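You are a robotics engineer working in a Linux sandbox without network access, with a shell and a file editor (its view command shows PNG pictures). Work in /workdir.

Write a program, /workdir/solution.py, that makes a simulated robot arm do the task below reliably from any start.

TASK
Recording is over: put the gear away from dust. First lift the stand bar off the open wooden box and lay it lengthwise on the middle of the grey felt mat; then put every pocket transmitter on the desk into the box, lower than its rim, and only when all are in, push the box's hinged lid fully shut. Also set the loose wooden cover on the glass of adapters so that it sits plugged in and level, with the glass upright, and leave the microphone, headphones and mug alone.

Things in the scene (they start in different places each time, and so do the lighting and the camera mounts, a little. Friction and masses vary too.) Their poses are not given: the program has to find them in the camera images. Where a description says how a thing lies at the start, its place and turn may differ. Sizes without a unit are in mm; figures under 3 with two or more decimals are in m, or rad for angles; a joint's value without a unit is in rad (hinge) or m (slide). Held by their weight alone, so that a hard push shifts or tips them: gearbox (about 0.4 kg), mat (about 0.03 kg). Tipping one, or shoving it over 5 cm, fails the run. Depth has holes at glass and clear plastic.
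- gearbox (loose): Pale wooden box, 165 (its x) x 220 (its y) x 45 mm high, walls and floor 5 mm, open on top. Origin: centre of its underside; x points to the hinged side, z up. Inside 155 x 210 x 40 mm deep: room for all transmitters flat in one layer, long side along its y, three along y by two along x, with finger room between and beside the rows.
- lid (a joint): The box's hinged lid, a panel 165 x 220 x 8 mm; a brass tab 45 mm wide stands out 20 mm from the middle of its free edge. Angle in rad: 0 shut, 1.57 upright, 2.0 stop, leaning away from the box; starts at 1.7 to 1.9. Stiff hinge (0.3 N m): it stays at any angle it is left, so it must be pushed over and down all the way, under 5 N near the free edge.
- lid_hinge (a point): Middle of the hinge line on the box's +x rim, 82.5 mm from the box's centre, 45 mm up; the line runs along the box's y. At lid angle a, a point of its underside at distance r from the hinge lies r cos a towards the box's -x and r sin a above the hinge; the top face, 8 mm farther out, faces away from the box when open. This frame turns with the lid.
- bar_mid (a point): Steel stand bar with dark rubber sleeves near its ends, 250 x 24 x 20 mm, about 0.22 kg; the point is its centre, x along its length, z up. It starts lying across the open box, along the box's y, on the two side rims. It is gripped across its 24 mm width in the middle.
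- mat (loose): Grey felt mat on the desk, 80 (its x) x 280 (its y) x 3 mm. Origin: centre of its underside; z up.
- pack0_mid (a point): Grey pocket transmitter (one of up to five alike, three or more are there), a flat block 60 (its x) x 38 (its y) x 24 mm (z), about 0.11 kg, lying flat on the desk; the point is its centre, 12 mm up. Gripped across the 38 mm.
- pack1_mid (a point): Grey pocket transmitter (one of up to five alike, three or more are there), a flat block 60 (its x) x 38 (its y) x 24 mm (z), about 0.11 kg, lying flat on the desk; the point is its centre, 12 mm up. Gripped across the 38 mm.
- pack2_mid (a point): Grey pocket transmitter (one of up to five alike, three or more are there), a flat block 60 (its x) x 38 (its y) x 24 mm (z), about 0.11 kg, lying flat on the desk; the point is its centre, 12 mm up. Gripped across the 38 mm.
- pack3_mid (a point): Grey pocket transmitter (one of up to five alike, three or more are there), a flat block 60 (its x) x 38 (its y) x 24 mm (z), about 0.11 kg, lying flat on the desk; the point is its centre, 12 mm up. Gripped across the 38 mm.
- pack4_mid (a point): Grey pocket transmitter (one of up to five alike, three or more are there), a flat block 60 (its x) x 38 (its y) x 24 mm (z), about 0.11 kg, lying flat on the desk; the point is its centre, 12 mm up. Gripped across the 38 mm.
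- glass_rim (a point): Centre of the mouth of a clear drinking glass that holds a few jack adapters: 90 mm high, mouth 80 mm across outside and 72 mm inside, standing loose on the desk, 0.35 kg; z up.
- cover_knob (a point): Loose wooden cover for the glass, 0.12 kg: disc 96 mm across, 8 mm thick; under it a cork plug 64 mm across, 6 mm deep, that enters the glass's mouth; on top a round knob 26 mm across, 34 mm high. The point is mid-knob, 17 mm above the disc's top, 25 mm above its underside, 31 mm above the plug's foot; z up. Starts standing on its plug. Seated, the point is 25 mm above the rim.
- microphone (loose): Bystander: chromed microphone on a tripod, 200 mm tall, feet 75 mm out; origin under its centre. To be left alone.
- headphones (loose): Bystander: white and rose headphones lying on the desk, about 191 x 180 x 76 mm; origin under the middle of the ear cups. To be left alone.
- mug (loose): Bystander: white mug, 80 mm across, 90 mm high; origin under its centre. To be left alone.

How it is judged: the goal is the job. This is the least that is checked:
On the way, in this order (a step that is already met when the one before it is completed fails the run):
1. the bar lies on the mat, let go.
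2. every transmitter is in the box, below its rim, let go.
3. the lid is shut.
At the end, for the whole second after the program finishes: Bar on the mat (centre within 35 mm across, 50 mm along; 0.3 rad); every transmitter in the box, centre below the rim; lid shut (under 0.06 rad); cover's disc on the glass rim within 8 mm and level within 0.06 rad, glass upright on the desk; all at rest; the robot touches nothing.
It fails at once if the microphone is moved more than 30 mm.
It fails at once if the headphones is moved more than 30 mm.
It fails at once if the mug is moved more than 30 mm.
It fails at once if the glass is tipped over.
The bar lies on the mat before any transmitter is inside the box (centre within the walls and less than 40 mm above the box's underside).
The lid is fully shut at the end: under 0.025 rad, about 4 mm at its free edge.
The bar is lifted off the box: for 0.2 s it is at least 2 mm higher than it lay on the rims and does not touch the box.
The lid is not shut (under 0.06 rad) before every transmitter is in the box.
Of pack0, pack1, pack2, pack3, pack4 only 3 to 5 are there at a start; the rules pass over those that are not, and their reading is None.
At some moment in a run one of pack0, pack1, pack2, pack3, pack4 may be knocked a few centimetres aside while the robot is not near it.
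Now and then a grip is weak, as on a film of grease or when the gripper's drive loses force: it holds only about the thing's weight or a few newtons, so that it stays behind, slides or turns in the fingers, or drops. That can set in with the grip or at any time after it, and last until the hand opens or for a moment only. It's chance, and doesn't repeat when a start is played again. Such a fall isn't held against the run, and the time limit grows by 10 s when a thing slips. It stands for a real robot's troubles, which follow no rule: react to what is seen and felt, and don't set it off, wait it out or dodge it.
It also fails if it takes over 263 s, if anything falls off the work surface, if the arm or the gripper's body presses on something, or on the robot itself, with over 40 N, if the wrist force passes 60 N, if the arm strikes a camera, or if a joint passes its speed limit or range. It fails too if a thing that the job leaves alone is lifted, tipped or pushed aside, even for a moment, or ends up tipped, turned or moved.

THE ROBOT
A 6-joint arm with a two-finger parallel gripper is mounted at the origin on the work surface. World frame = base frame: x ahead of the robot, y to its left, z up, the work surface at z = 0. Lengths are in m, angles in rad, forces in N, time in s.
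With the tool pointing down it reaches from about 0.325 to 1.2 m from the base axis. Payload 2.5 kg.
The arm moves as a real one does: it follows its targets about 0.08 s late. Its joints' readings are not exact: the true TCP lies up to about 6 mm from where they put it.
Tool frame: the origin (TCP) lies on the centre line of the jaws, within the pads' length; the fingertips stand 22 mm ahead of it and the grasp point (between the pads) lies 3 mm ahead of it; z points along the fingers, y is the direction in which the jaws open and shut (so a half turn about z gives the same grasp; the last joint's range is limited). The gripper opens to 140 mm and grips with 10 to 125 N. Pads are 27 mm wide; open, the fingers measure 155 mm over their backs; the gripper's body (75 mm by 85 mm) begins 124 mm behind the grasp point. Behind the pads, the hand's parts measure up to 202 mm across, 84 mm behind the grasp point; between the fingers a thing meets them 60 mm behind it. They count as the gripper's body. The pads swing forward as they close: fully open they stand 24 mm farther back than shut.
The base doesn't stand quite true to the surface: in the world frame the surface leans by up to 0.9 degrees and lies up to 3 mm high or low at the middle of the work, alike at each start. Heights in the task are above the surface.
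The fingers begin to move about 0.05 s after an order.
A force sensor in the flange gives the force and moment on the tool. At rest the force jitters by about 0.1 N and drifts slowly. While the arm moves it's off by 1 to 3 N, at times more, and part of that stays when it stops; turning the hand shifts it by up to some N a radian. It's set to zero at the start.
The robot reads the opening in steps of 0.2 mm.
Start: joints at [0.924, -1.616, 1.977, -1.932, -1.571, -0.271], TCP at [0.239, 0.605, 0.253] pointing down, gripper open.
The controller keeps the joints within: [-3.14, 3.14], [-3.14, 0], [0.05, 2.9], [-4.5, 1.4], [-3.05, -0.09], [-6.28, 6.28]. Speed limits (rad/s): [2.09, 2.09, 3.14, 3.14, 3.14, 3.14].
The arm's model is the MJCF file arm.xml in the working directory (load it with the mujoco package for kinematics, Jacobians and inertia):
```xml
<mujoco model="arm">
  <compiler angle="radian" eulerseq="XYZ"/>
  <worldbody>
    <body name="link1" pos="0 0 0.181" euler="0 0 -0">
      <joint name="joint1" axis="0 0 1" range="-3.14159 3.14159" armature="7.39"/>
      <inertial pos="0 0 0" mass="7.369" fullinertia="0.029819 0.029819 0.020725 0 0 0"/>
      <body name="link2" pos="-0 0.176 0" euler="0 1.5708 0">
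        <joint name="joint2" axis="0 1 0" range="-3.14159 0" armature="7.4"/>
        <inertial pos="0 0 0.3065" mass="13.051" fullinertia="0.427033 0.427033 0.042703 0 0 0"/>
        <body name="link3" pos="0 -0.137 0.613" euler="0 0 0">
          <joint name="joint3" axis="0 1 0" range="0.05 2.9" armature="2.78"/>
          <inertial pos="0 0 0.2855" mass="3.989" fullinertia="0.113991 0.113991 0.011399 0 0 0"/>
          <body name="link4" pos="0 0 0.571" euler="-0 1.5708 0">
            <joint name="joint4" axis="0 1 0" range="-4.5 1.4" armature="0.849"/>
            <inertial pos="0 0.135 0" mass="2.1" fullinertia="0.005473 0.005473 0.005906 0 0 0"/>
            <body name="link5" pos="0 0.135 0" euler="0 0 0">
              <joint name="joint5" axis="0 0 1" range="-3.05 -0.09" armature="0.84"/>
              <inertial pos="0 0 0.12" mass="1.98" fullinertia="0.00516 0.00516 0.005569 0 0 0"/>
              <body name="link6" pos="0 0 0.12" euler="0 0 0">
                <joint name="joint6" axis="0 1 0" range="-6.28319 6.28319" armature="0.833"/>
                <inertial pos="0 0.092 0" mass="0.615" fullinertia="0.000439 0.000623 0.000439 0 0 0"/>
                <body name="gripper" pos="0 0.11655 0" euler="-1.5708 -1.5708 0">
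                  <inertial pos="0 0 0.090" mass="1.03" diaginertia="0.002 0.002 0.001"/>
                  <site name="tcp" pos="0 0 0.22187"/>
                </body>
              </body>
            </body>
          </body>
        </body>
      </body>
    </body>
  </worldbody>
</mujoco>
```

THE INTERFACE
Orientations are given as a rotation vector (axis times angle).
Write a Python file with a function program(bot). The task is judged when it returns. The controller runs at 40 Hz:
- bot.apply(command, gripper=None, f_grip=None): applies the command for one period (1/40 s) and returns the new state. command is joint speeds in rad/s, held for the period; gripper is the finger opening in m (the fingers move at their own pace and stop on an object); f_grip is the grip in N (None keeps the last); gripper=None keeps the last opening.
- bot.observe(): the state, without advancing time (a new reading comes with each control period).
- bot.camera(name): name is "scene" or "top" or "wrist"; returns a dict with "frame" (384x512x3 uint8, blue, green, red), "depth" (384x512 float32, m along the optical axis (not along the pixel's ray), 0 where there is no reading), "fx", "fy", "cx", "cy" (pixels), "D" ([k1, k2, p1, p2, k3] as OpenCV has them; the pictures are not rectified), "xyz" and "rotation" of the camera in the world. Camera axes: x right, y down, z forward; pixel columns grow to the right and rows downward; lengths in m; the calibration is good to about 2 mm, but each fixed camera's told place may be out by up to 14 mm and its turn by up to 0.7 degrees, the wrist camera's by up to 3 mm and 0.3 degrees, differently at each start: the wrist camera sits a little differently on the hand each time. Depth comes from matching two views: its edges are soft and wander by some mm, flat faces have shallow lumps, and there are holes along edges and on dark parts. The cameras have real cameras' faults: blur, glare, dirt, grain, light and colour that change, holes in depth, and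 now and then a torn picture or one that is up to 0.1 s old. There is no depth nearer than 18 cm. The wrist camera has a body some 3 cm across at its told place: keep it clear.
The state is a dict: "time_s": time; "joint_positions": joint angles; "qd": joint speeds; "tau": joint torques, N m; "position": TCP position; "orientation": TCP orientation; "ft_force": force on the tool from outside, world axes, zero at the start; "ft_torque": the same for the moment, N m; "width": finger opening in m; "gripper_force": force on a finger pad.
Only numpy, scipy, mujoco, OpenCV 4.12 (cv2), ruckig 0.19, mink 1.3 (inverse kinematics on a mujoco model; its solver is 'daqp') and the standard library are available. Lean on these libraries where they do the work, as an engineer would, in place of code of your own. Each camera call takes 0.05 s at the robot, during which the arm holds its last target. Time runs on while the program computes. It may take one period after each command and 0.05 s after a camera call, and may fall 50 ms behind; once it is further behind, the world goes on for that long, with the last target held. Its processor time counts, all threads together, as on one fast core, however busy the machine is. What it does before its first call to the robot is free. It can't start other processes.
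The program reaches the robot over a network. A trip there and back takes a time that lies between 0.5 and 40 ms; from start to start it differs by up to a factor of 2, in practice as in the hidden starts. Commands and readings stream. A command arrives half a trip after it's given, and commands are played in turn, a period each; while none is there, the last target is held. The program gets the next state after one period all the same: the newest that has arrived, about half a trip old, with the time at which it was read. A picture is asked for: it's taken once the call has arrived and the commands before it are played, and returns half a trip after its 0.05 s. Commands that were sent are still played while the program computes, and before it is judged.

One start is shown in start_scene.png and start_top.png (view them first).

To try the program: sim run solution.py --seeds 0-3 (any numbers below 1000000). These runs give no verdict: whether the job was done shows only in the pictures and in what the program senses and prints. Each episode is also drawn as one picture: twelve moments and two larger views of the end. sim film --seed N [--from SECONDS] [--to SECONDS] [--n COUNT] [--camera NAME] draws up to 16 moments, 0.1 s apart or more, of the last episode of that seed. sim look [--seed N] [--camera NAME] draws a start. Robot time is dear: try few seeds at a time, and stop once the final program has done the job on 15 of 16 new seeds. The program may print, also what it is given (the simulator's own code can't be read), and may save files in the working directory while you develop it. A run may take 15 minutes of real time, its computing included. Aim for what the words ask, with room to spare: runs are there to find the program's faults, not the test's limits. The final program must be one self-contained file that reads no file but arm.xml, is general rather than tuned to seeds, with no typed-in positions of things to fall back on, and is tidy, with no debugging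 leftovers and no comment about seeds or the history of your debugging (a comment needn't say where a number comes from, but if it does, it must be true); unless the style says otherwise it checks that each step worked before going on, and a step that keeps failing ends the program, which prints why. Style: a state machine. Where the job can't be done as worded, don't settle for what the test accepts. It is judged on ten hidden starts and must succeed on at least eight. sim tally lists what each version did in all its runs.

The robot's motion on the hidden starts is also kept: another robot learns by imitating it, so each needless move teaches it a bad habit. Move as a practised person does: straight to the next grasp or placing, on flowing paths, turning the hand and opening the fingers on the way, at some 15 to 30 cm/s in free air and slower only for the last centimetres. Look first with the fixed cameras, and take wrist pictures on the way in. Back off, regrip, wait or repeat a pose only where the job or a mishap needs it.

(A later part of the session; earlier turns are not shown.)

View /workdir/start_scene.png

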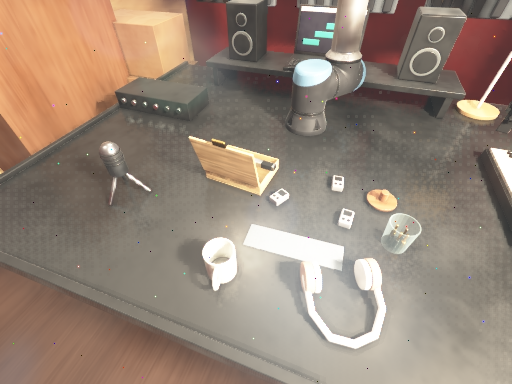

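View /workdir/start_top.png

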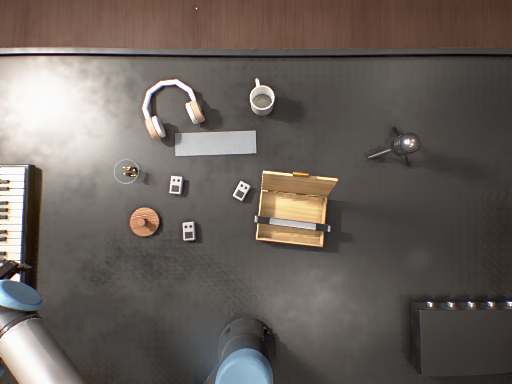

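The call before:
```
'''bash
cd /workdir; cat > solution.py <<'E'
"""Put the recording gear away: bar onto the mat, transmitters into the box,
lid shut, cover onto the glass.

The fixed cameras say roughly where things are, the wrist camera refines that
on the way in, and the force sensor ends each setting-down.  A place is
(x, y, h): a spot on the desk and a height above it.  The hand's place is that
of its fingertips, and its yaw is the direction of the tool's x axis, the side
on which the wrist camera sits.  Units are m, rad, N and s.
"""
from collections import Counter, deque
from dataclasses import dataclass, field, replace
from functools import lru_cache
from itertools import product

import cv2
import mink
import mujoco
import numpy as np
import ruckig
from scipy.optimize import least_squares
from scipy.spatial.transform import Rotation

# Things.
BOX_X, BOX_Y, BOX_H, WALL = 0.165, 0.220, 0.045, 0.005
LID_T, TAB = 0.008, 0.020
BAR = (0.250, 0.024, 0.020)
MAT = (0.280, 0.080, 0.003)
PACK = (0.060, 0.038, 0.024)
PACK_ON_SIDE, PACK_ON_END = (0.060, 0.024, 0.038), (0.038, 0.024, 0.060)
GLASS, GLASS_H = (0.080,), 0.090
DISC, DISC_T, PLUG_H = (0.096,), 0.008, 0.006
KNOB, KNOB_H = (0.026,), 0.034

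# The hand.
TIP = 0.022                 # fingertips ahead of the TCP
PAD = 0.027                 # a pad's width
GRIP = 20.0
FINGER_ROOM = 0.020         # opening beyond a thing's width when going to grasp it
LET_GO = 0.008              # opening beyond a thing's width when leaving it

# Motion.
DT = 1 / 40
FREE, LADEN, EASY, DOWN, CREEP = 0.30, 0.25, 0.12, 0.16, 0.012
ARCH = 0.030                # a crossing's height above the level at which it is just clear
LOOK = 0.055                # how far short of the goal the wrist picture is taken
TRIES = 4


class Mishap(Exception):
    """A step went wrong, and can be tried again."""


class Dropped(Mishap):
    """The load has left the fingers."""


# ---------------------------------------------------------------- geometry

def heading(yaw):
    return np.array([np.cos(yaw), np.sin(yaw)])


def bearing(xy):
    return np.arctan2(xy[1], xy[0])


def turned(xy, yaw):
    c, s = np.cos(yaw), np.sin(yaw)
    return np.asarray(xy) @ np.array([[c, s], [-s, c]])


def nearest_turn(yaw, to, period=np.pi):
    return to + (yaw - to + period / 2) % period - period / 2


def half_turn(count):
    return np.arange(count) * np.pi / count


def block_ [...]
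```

```text
0 t1.05 3 bar [-0.023 -0.016] 0.59 mat 0.65 gl 0.82 cov 0.87 1551 choose 0.19 3 [(80, 5, 0, 34), (58, 5, 0, 59), (58, 5, 0, 30)]
1 t0.90 4 bar [0.008 0.012] 0.60 mat 0.60 gl 0.80 cov 0.87 1377 choose 0.18 4 [(58, 5, 0, 32), (58, 5, 0, 26), (58, 5, 0, 40), (58, 5, 0, 27)]
2 t0.82 3 bar [-0.03  -0.004] 0.64 mat 0.49 gl 0.60 cov 0.87 1773 choose 0.18 3 [(58, 5, 0, 30), (58, 5, 0, 30), (80, 5, 0, 25)]
3 t0.81 3 bar [-0.03  -0.002] 0.63 mat 0.34 gl 0.79 cov 0.82 1434 choose 0.18 3 [(58, 5, 0, 26), (58, 5, 0, 84), (58, 5, 0, 43)]
4 t0.85 4 bar [-0.002  0.015] 0.56 mat 0.58 gl 0.80 cov 0.88 1318 choose 0.19 4 [(58, 5, 0, 25), (58, 5, 0, 11), (58, 5, 0, 25), (58, 5, 0, 27)]
5 t0.82 4 bar [-0.004 -0.006] 0.64 mat 0.54 gl 0.78 cov 0.88 1699 choose 0.19 4 [(58, 5, 0, 15), (58, 5, 0, 42), (58, 5, 0, 33), (58, 5, 0, 37)]
6 t0.83 5 bar [0.015 0.001] 0.67 mat 0.57 gl 0.82 cov 0.82 1538 choose 0.19 5 [(58, 5, 0, 82), (58, 5, 0, 28), (58, 5, 0, 34), (58, 5, 0, 45), (58, 5, 0, 28)]
7 t0.83 4 bar [-0.02   0.003] 0.58 mat 0.54 gl 0.74 cov 0.80 1530 choose 0.19 4 [(58, 5, 0, 12), (58, 5, 0, 24), (58, 5, 0, 29), (58, 5, 0, 15)]
8 t0.79 3 bar [0.002 0.025] 0.36 mat 0.48 gl 0.82 cov 0.87 1339 choose 0.18 3 [(58, 5, 0, 43), (58, 5, 0, 96), (58, 5, 0, 32)]
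9 t0.82 4 bar [0.001 0.015] 0.65 mat 0.45 gl 0.81 cov 0.87 1474 choose 0.18 4 [(58, 5, 0, 32), (58, 5, 0, 22), (58, 5, 0, 22), (58, 5, 0, 29)]
10 t0.83 4 bar [-0.008 -0.016] 0.55 mat 0.52 gl 0.80 cov 0.89 1509 choose 0.19 4 [(58, 5, 0, 51), (58, 5, 0, 70), (58, 5, 0, 24), (58, 5, 0, 46)]
11 t0.87 3 bar [-0.026  0.006] 0.60 mat 0.63 gl 0.52 cov 0.85 1532 choose 0.19 3 [(58, 5, 0, 24), (58, 5, 0, 61), (58, 5, 0, 67)]
```

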